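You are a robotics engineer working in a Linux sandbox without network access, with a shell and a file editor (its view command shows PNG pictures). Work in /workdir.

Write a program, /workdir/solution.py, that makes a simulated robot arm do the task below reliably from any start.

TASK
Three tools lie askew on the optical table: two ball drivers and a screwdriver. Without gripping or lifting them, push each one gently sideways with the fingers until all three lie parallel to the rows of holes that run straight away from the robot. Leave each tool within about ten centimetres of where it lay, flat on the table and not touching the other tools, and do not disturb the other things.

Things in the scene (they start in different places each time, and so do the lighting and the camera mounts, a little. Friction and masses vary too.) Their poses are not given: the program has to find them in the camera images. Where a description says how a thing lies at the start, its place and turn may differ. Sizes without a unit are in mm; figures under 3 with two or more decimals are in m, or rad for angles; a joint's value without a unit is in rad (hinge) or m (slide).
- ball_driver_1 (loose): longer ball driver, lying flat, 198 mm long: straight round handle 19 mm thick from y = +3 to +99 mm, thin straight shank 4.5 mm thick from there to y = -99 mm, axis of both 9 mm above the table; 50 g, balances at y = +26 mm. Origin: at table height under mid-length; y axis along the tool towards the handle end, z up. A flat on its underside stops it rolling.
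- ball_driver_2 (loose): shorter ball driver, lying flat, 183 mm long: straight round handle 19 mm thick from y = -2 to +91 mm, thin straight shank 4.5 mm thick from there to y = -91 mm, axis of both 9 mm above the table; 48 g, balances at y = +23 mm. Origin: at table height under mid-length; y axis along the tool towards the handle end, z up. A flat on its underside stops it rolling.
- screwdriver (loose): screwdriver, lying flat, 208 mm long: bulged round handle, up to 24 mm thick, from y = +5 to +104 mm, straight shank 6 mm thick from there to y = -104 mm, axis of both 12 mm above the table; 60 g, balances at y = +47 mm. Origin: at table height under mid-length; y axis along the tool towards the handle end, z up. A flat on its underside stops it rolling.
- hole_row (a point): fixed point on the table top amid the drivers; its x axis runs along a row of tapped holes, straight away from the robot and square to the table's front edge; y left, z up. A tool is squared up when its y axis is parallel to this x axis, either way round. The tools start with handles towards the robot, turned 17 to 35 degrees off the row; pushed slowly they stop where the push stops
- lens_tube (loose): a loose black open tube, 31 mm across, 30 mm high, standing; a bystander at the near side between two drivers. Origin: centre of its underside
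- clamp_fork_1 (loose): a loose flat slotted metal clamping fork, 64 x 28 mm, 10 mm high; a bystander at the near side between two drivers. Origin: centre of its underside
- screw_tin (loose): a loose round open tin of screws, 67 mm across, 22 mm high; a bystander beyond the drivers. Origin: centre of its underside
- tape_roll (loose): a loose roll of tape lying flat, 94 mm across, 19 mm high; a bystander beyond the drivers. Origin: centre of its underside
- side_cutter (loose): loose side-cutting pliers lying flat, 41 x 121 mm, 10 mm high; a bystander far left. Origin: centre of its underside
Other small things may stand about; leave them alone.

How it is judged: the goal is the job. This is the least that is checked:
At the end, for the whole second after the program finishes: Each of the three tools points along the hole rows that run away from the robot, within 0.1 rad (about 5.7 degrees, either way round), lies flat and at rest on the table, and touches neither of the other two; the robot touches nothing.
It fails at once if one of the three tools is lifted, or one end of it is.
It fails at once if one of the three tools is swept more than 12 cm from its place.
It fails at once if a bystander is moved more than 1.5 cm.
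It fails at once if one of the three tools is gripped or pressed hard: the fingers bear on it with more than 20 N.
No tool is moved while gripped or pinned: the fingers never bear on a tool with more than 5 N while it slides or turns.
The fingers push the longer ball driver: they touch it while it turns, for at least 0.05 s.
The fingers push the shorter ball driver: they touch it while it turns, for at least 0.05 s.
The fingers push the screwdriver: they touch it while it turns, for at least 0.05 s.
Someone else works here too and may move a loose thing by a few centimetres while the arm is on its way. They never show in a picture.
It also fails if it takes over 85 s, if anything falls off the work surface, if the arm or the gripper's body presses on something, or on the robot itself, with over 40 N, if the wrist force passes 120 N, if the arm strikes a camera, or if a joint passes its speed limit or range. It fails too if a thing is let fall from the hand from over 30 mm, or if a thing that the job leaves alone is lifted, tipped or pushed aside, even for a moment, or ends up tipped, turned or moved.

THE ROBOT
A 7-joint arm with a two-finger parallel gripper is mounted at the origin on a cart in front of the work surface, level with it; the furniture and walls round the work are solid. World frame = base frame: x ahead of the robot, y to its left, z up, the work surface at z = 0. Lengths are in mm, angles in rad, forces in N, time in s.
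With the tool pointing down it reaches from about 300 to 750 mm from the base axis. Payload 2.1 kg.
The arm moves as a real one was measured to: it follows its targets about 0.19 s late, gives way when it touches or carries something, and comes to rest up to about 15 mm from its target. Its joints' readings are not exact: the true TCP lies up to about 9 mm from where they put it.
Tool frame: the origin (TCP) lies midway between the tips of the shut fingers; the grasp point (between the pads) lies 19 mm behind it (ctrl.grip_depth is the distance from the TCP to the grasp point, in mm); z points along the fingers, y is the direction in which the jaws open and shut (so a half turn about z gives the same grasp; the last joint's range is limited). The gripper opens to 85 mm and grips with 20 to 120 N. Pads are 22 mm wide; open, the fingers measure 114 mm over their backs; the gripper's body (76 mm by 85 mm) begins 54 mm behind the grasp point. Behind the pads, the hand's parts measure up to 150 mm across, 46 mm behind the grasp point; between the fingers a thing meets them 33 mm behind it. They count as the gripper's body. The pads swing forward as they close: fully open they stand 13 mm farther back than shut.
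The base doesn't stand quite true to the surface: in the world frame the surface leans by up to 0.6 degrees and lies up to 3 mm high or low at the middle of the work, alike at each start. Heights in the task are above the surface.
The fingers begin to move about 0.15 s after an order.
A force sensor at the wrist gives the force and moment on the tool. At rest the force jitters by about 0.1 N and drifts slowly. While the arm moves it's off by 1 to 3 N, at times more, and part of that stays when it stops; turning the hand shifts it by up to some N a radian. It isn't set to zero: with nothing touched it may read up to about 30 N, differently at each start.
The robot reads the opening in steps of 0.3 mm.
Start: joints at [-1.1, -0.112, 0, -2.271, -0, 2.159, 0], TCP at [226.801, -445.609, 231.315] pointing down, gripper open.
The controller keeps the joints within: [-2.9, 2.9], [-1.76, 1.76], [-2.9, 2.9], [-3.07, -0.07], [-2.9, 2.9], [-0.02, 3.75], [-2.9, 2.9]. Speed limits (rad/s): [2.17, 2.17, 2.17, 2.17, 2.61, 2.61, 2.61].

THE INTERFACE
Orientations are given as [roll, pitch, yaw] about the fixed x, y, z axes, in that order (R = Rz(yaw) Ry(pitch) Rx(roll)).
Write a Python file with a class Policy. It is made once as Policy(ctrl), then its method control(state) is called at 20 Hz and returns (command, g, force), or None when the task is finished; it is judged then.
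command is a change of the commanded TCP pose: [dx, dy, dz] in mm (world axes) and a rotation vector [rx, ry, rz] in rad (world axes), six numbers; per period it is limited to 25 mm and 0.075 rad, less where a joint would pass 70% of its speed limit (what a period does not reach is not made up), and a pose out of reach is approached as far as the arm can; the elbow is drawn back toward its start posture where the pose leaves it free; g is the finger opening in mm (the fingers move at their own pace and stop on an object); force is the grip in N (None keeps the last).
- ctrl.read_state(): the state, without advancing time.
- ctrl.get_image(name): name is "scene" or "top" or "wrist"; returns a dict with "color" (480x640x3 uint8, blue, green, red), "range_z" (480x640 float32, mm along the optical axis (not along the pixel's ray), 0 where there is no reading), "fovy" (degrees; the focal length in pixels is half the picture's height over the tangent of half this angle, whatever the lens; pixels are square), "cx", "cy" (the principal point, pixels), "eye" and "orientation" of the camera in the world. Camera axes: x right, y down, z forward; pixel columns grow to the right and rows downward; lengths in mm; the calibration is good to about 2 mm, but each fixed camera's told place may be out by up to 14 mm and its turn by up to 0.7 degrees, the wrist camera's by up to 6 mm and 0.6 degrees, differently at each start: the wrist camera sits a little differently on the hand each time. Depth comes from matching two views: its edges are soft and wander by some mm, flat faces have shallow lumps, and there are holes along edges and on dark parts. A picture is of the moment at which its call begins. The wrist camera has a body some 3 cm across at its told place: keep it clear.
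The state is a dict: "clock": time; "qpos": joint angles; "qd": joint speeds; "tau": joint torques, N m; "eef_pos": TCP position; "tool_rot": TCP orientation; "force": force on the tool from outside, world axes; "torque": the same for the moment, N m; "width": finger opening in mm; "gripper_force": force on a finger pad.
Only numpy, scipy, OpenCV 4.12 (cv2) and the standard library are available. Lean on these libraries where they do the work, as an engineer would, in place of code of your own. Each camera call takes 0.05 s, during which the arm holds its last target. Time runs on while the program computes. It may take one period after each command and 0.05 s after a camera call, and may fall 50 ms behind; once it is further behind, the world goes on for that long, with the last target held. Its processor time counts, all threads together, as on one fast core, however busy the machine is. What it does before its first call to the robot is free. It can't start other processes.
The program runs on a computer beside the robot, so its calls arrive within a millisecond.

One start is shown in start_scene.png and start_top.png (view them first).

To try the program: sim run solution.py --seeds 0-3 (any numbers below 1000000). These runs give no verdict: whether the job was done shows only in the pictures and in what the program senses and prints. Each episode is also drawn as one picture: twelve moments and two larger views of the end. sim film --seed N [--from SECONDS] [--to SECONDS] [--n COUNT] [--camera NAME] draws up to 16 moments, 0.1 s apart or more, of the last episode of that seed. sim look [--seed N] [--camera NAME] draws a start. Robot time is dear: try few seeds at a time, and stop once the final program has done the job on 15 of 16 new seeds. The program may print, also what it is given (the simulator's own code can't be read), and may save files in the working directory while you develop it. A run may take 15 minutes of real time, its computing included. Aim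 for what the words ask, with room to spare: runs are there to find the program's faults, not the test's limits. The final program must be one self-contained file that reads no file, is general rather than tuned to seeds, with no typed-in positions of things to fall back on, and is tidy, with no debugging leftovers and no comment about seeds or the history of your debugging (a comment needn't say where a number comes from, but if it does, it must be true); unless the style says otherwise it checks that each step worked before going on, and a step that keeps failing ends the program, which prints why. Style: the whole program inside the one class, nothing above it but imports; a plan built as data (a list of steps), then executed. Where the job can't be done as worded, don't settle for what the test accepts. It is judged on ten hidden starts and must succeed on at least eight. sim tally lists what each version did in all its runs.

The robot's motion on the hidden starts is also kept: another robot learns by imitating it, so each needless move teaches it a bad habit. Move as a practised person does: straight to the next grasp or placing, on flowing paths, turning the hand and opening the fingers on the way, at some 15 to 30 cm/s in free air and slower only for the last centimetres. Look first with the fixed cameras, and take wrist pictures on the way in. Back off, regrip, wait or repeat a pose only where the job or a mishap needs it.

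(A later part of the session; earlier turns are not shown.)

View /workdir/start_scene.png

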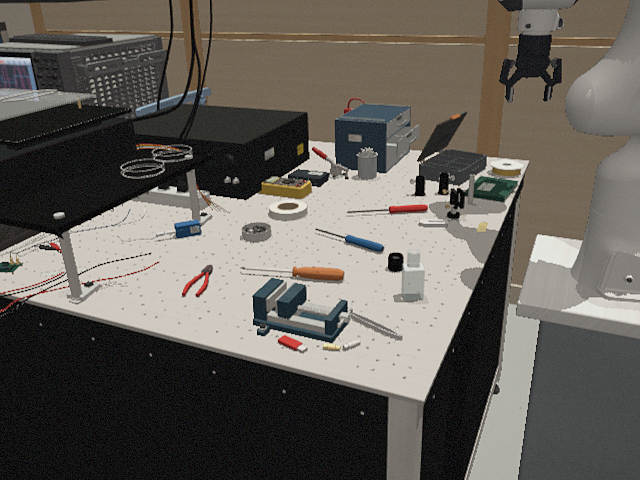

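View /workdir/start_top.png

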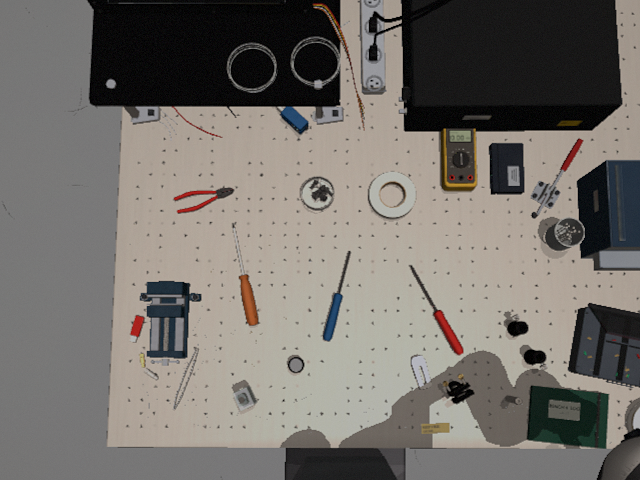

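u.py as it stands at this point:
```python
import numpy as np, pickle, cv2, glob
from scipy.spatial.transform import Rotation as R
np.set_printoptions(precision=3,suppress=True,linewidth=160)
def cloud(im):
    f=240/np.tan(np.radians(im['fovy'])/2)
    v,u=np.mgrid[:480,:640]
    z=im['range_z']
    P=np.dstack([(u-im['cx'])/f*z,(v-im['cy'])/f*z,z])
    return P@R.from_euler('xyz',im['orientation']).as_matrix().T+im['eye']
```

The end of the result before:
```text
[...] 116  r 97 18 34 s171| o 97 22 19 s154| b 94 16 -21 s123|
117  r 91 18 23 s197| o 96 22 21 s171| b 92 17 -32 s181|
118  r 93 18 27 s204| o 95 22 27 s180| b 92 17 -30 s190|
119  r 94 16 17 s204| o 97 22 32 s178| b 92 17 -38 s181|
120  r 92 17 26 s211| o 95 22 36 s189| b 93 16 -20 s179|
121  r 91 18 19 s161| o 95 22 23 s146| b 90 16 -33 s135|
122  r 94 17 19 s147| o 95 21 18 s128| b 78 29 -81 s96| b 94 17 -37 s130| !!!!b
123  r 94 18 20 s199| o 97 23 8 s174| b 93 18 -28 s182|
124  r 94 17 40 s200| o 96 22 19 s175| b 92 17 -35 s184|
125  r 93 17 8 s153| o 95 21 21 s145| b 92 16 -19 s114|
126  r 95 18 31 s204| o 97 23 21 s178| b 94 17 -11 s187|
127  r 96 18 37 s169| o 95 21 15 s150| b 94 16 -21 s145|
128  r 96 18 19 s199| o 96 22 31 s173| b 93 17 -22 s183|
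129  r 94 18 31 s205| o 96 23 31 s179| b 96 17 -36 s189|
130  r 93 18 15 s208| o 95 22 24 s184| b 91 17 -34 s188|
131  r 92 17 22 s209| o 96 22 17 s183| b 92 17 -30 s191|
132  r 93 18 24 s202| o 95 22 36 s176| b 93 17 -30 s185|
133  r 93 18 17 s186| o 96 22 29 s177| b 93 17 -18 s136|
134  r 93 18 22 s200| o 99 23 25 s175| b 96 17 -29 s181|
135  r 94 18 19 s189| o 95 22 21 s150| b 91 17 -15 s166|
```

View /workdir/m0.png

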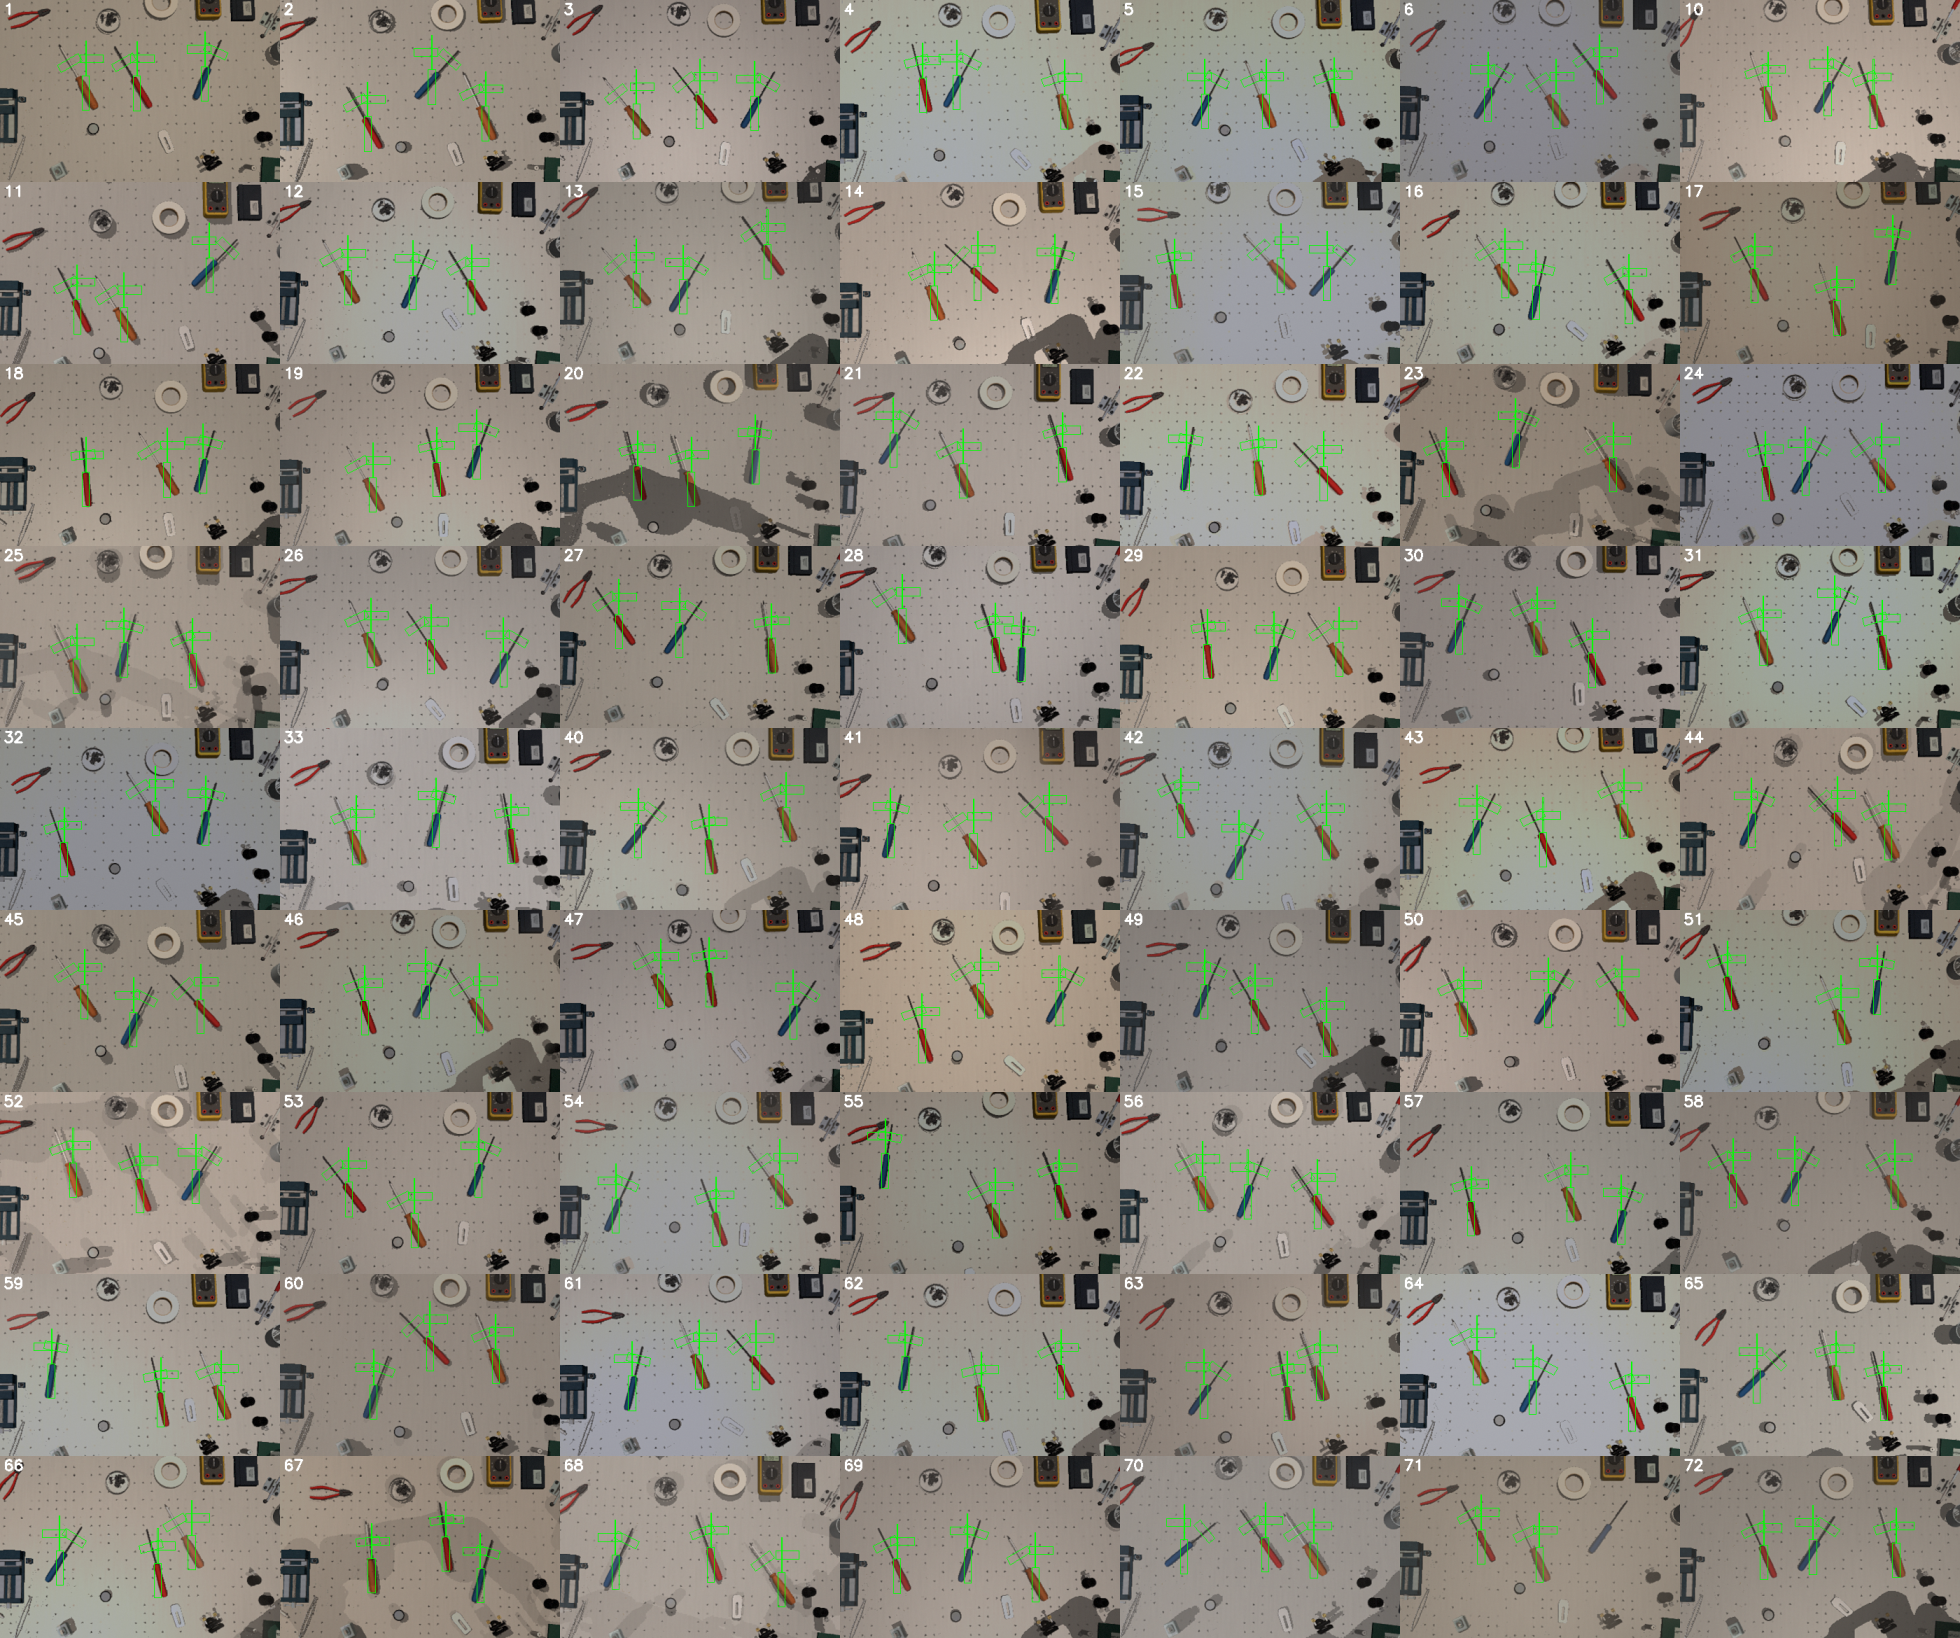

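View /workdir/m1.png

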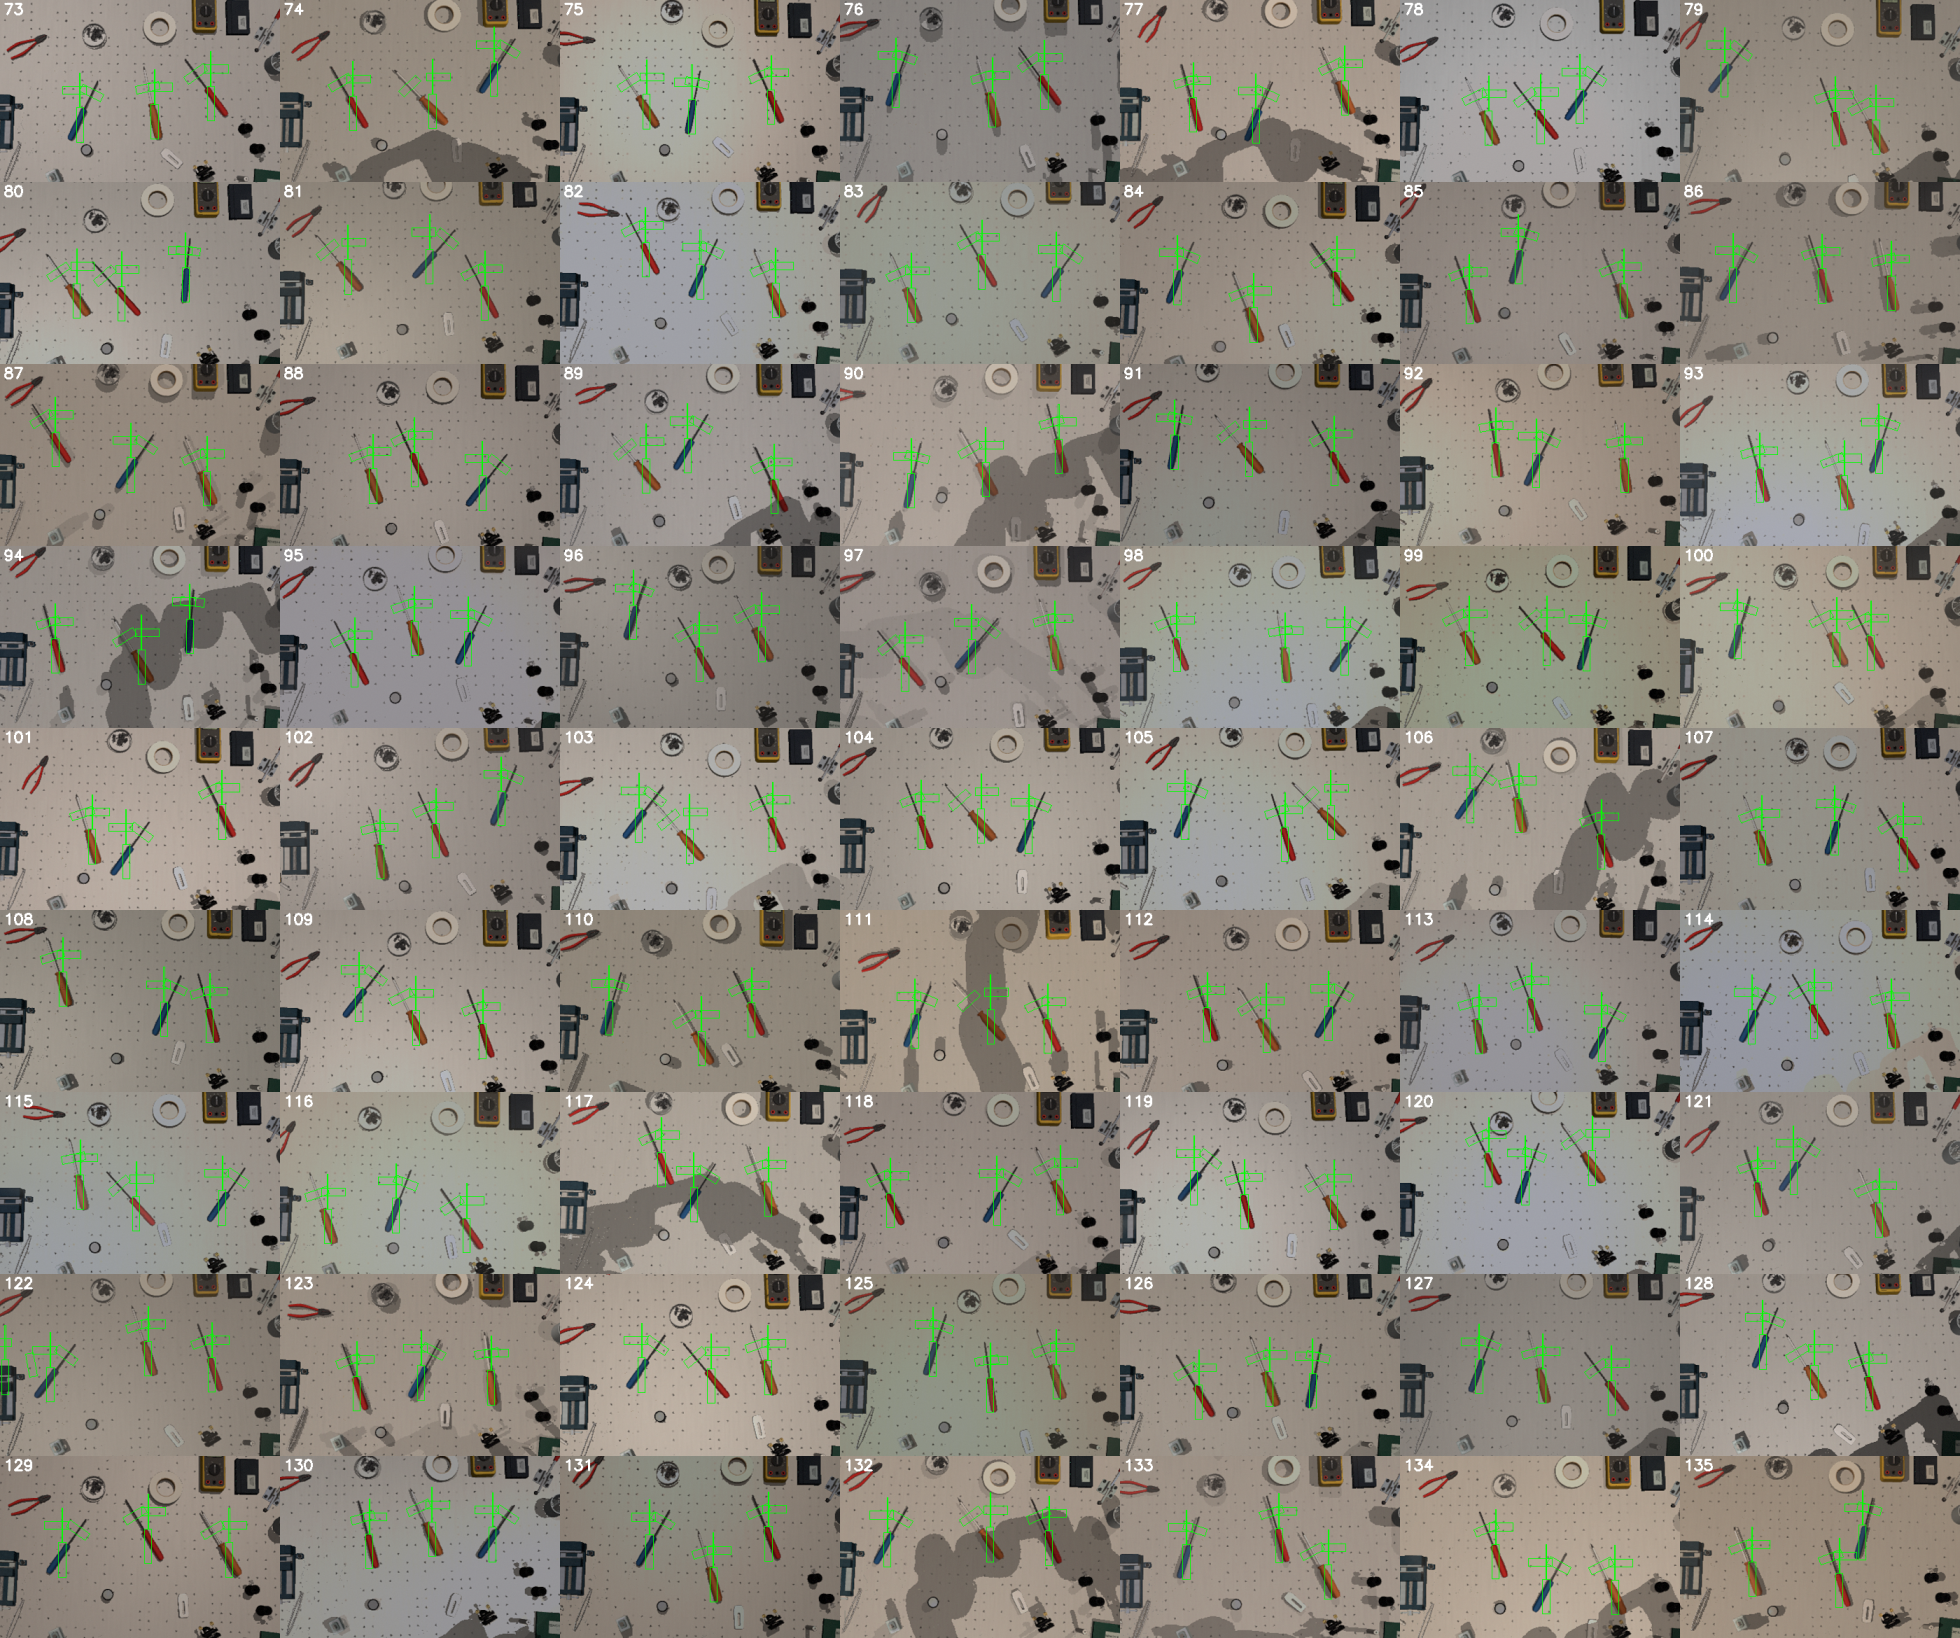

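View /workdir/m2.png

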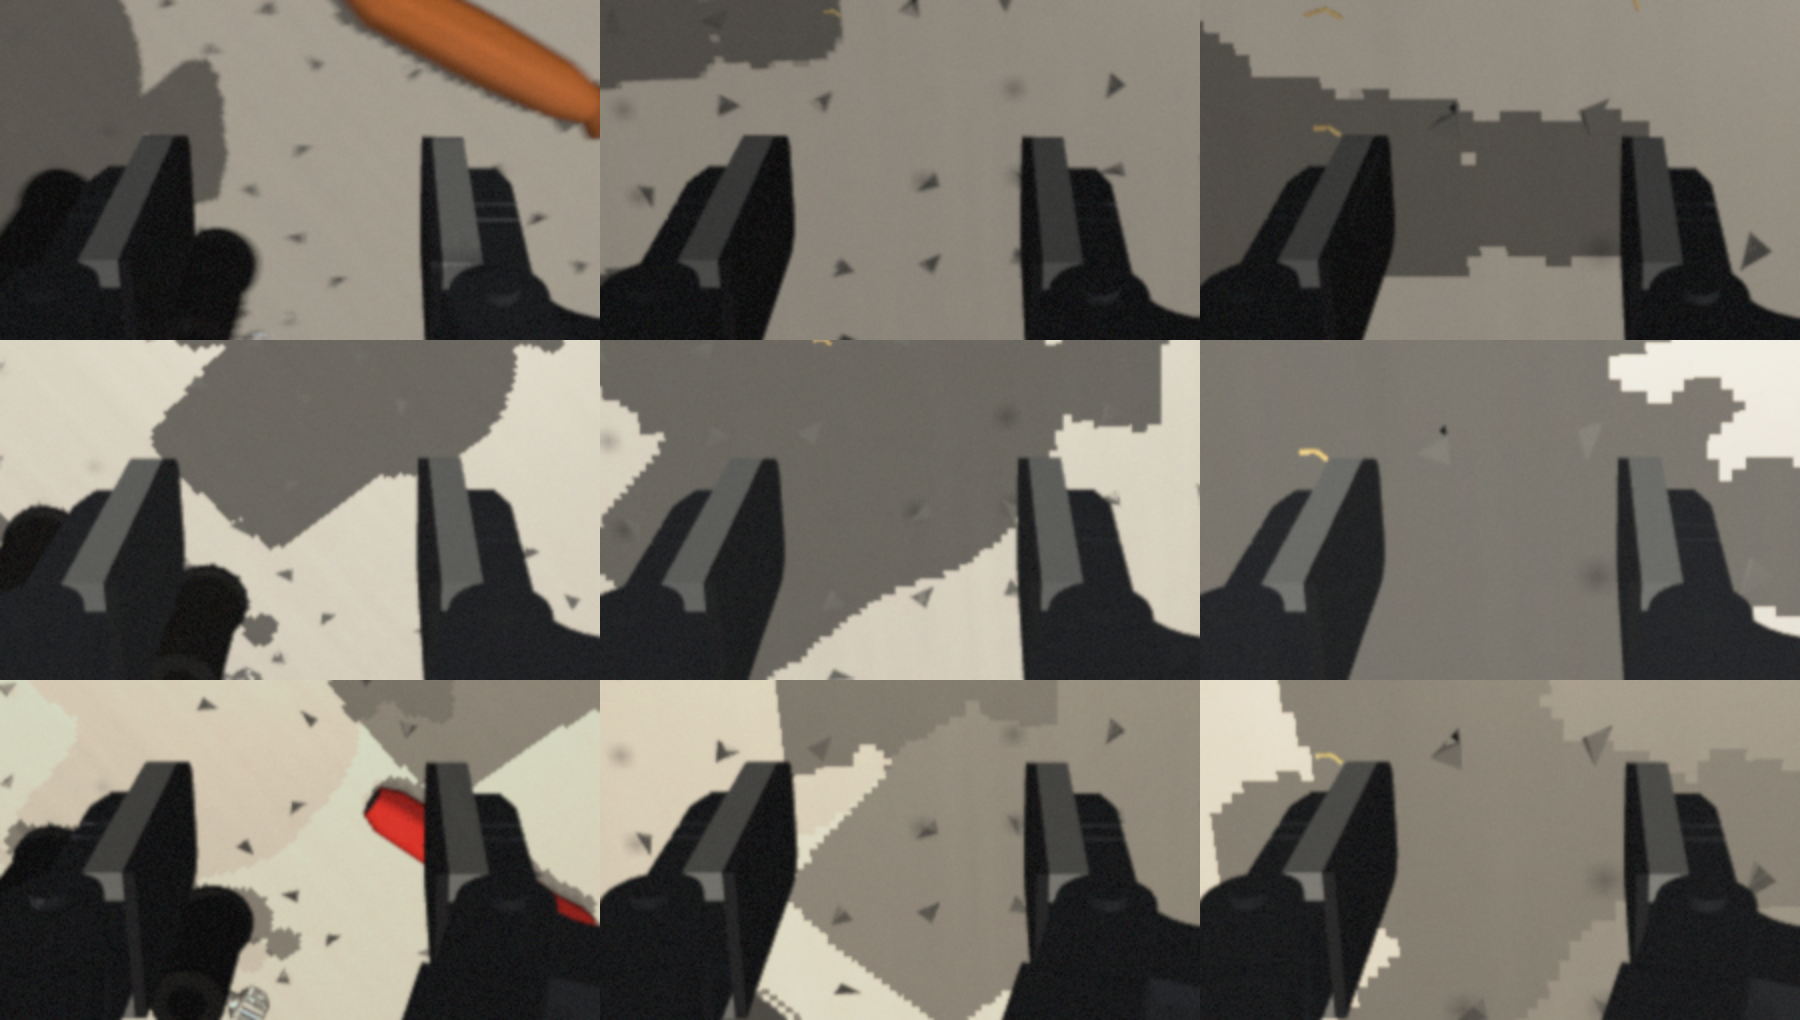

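```bash
cd /workdir; cat > a.py <<'E'
from u import *
def plane(P):
    A=np.c_[P[:,:2],np.ones(len(P))];k=abs(P[:,2]-np.median(P[:,2]))<8
    for t in (5,3,3):
        c=np.linalg.lstsq(A[k],P[k,2],rcond=None)[0];k=abs(A@c-P[:,2])<t
    return c
def rows(xy):
    best=[]
    an=np.radians(np.arange(-8,8.01,.1))
    for p in np.arange(24,26.6,.2):
        s=sum(abs(np.exp(2j*np.pi/p*(xy@np.array([np.cos(an+o),np.sin(an+o)]))).mean(0)) for o in (0,np.pi/2))/2
        best.append((s.max(),np.degrees(an[s.argmax()]),p))
    return len(xy),np.array(max(best))
o=[]
for f in sorted(glob.glob('data/p2*'))+['data/p1_3944.pk']:
  log,ims=pickle.load(open(f,'rb'));print(f)
  for i,(t,st,im) in enumerate(ims[:17]):
    P=cloud(im);ok=im['range_z']>0;g=cv2.cvtColor(im['color'],cv2.COLOR_BGR2GRAY)
    if 40<im['fovy']<50: continue
    c=plane(P[::6,::6][(ok&(abs(P[...,2])<40))[::6,::6]]);H=P[...,2]-P[...,:2]@c[:2]-c[2]
    if i==0:
        bh=cv2.morphologyEx(g,cv2.MORPH_BLACKHAT,np.ones((5,5)));k,l,S,C=cv2.connectedComponentsWithStats((bh>.12*g).astype('u1'));C=C[S[:,4]<10];C=C[abs(H[C[:,1].astype(int),C[:,0].astype(int)])<6]
        fo=240/np.tan(np.radians(im['fovy'])/2);r=np.c_[(C-[im['cx'],im['cy']])/fo,np.ones(len(C))]@R.from_euler('xyz',im['orientation']).as_matrix().T
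        n=np.r_[-c[:2],1];xy=(im['eye']+r*((c[2]-im['eye']@n)/(r@n))[:,None])[:,:2];print('top',c,rows(xy))
        Hs=cv2.GaussianBlur(np.where(ok,H,0),(0,0),2);D=im['color'].copy();D[Hs>5,2]=255;D[Hs>7,1]=255;o.append(D[100:440,100:620]);continue
    if im['fovy']<50: continue
    e=st['eef_pos'];Rt=R.from_euler('xyz',st['tool_rot']).as_matrix();T=(P-e)@Rt
    k,l,S,C=cv2.connectedComponentsWithStats((cv2.medianBlur(np.where(ok,H,0).astype('f4'),3)<-1.3).astype('u1'));C=C[(S[:,4]>8)&(S[:,4]<400)].round().astype(int)
    print(i,t,'h %.1f'%(e[2]-e[:2]@c[:2]-c[2]),c[:2],rows(P[C[:,1],C[:,0],:2]),end=' ')
    if e[2]>60:
        out=[]
        for sg in (1,-1):
            m=ok&(abs(T[...,0])<20)&(T[...,2]<8)&(T[...,2]>-28)&(abs(T[...,1]*sg-st['width']/2-4)<14)
            m=cv2.morphologyEx(m.astype('u1'),cv2.MORPH_OPEN,np.ones((3,3)))>0
            xf=np.percentile(T[m][:,0],15); r0=np.argmax(m.sum(1)>=8); u=int(round(np.nonzero(m[r0+2:r0+7])[1].mean()))
            pr=np.log(g[r0-8:r0+9,u-7:u+8].mean(1)+5);d=pr[:-1]-pr[1:];j=d.argmax();v=r0-8+j+.5
            fo=240/np.tan(np.radians(im['fovy'])/2);r=Rt.T@R.from_euler('xyz',im['orientation']).as_matrix()@[(u-im['cx'])/fo,(v-im['cy'])/fo,1];ey=(im['eye']-e)@Rt
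            out.append(ey+r*(xf-ey[0])/r[0]); print(r0,v,end=' ')
        print(np.mean(out,0),end='')
    print()
cv2.imwrite('m.png',np.vstack([np.hstack(o[:2]),np.hstack(o[2:])]))
I=cv2.imread('data/look71.png'); wb=np.median(I[200:400:4,200:480:4].reshape(-1,3),0);print(wb)
J=cv2.cvtColor(cv2.transform(I,np.diag(150/wb)),cv2.COLOR_BGR2HSV);print(J[262,436:460].T)
E
python3 a.py
```

View /workdir/m.png

```text
data/p2_3712.pk
top [  0.005  -0.002 -15.734] (386, array([ 0.647, -0.6  , 25.2  ]))
1 go h 175.6 [ 0.013 -0.015] (55, array([ 0.933,  0.7  , 25.2  ])) 291 290.5 294 291.5 [-14.378  -1.874  -2.527]
2 go h 145.0 [ 0.018 -0.012] (47, array([ 0.975,  0.6  , 25.2  ])) 292 290.5 293 291.5 [-14.317  -1.539  -2.367]
3 go h 112.7 [ 0.022 -0.01 ] (53, array([ 0.978,  0.6  , 25.2  ])) 291 290.5 293 291.5 [-14.428  -1.879  -2.637]
4 go h 88.7 [ 0.023 -0.008] (43, array([ 0.979,  0.6  , 25.4  ])) 291 290.5 291 291.5 [-14.345  -2.162  -2.408]
5 down h 15.8 [ 0.023 -0.008] (22, array([ 0.974,  0.8  , 25.4  ])) 
6 touch h 2.2 [ 0.023 -0.007] (18, array([ 0.981,  0.6  , 25.4  ])) 
7 touch h 2.2 [ 0.023 -0.008] (18, array([ 0.984,  0.7  , 25.4  ])) 
data/p2_3836.pk
top [0.007 0.001 4.641] (395, array([ 0.679, -0.2  , 25.   ]))
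1 go h 173.0 [ 0.016 -0.012] (53, array([ 0.933,  0.6  , 25.2  ])) 317 317.5 318 318.5 [-6.2   -1.572 -5.06 ]
2 go h 142.4 [ 0.019 -0.008] (52, array([ 0.975,  0.8  , 25.2  ])) 318 317.5 319 317.5 [-6.299 -1.627 -4.999]
3 go h 110.1 [ 0.022 -0.006] (56, array([ 0.976,  0.7  , 25.2  ])) 317 317.5 319 318.5 [-6.211 -1.027 -5.128]
4 go h 86.2 [ 0.024 -0.005] (46, array([ 0.975,  0.7  , 25.2  ])) 317 317.5 318 318.5 [-6.211 -1.577 -5.104]
5 down h 13.7 [ 0.023 -0.004] (25, array([ 0.977,  0.8  , 25.2  ])) 
6 touch h 0.2 [ 0.023 -0.004] (17, array([ 0.981,  0.8  , 25.4  ])) 
7 touch h 0.2 [ 0.023 -0.003] (17, array([ 0.967,  0.8  , 25.4  ])) 
data/p2_3980.pk
top [ 0.003 -0.01   1.658] (376, array([ 0.687,  0.1  , 25.   ]))
1 go h 168.9 [ 0.012 -0.021] (50, array([ 0.976,  1.1  , 25.   ])) 311 309.5 309 308.5 [-11.111  -0.488  -8.565]
2 go h 138.5 [ 0.018 -0.018] (48, array([ 0.98,  0.9 , 25.  ])) 311 308.5 308 308.5 [-11.109  -0.207  -8.26 ]
3 go h 106.3 [ 0.023 -0.016] (49, array([ 0.951,  1.   , 25.   ])) 311 308.5 309 308.5 [-11.083  -0.507  -8.187]
4 go h 82.4 [ 0.026 -0.014] (43, array([ 0.981,  0.9  , 25.2  ])) 310 308.5 309 308.5 [-11.113  -0.544  -8.152]
5 down h 10.0 [ 0.025 -0.013] (20, array([ 0.977,  1.1  , 25.2  ])) 
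6 touch h -3.6 [ 0.025 -0.013] (18, array([ 0.985,  1.1  , 25.2  ])) 
7 touch h -3.6 [ 0.026 -0.013] (18, array([ 0.976,  1.   , 25.2  ])) 
data/p1_3944.pk
top [  0.001  -0.001 -13.472] (399, array([ 0.624, -0.6  , 25.   ]))
1  h 229.1 [ 0.005 -0.024] (43, array([ 0.564,  0.3  , 25.2  ])) 315 315.5 313 314.5 [-11.375  -0.653 -13.076]
2 orange go h 94.3 [ 0.02  -0.017] (41, array([ 0.981,  1.2  , 25.2  ])) 297 296.5 297 296.5 [-11.55   -0.019  -0.542]
5 orange down h 24.4 [ 0.02  -0.017] (23, array([ 0.936,  1.4  , 25.2  ])) 
6 orange touch h 4.9 [ 0.02  -0.016] (18, array([ 0.987,  1.5  , 25.4  ])) 
7 orange push h 4.9 [ 0.021 -0.016] (18, array([ 0.982,  1.6  , 25.4  ])) 
8 orange push h 7.6 [ 0.02  -0.016] (20, array([ 0.979,  1.5  , 25.4  ])) 
9 orange push h 10.6 [ 0.02  -0.016] (21, array([ 0.98,  1.5 , 25.4 ])) 
10 orange push h 9.5 [ 0.019 -0.016] (22, array([ 0.971,  1.5  , 25.2  ])) 
11 orange push h 7.9 [ 0.02  -0.017] (20, array([ 0.979,  1.3  , 25.2  ])) 
12 orange push h 8.1 [ 0.019 -0.017] (18, array([ 0.978,  1.3  , 25.2  ])) 
13 orange push h 8.3 [ 0.019 -0.017] (19, array([ 0.977,  1.3  , 25.2  ])) 
14 orange push h 7.9 [ 0.019 -0.017] (19, array([ 0.967,  1.2  , 25.2  ])) 
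15 orange lift h 95.2 [ 0.019 -0.018] (38, array([ 0.979,  1.4  , 25.2  ])) 298 296.5 298 296.5 [-11.436  -0.373  -0.364]
16 blue go h 93.1 [ 0.022 -0.016] (45, array([ 0.977,  1.3  , 25.   ])) 297 296.5 297 296.5 [-11.61   -0.07   -0.716]
[130. 143. 154.]
[[120 110 108 109 112 111 110 108 110 111 110 111 110 100  30  90 165 120  75 120   0 150 120 105]
 [  3  34  48  48  61  71  72  77  68  64  61  51  26   5   2   2   3   2   3   2   0   2   2   3]
 [ 91  91  96 100 112 115 117 119 113 112 108 104 120 144 153 150 151 151 150 152 149 151 149 149]]
```

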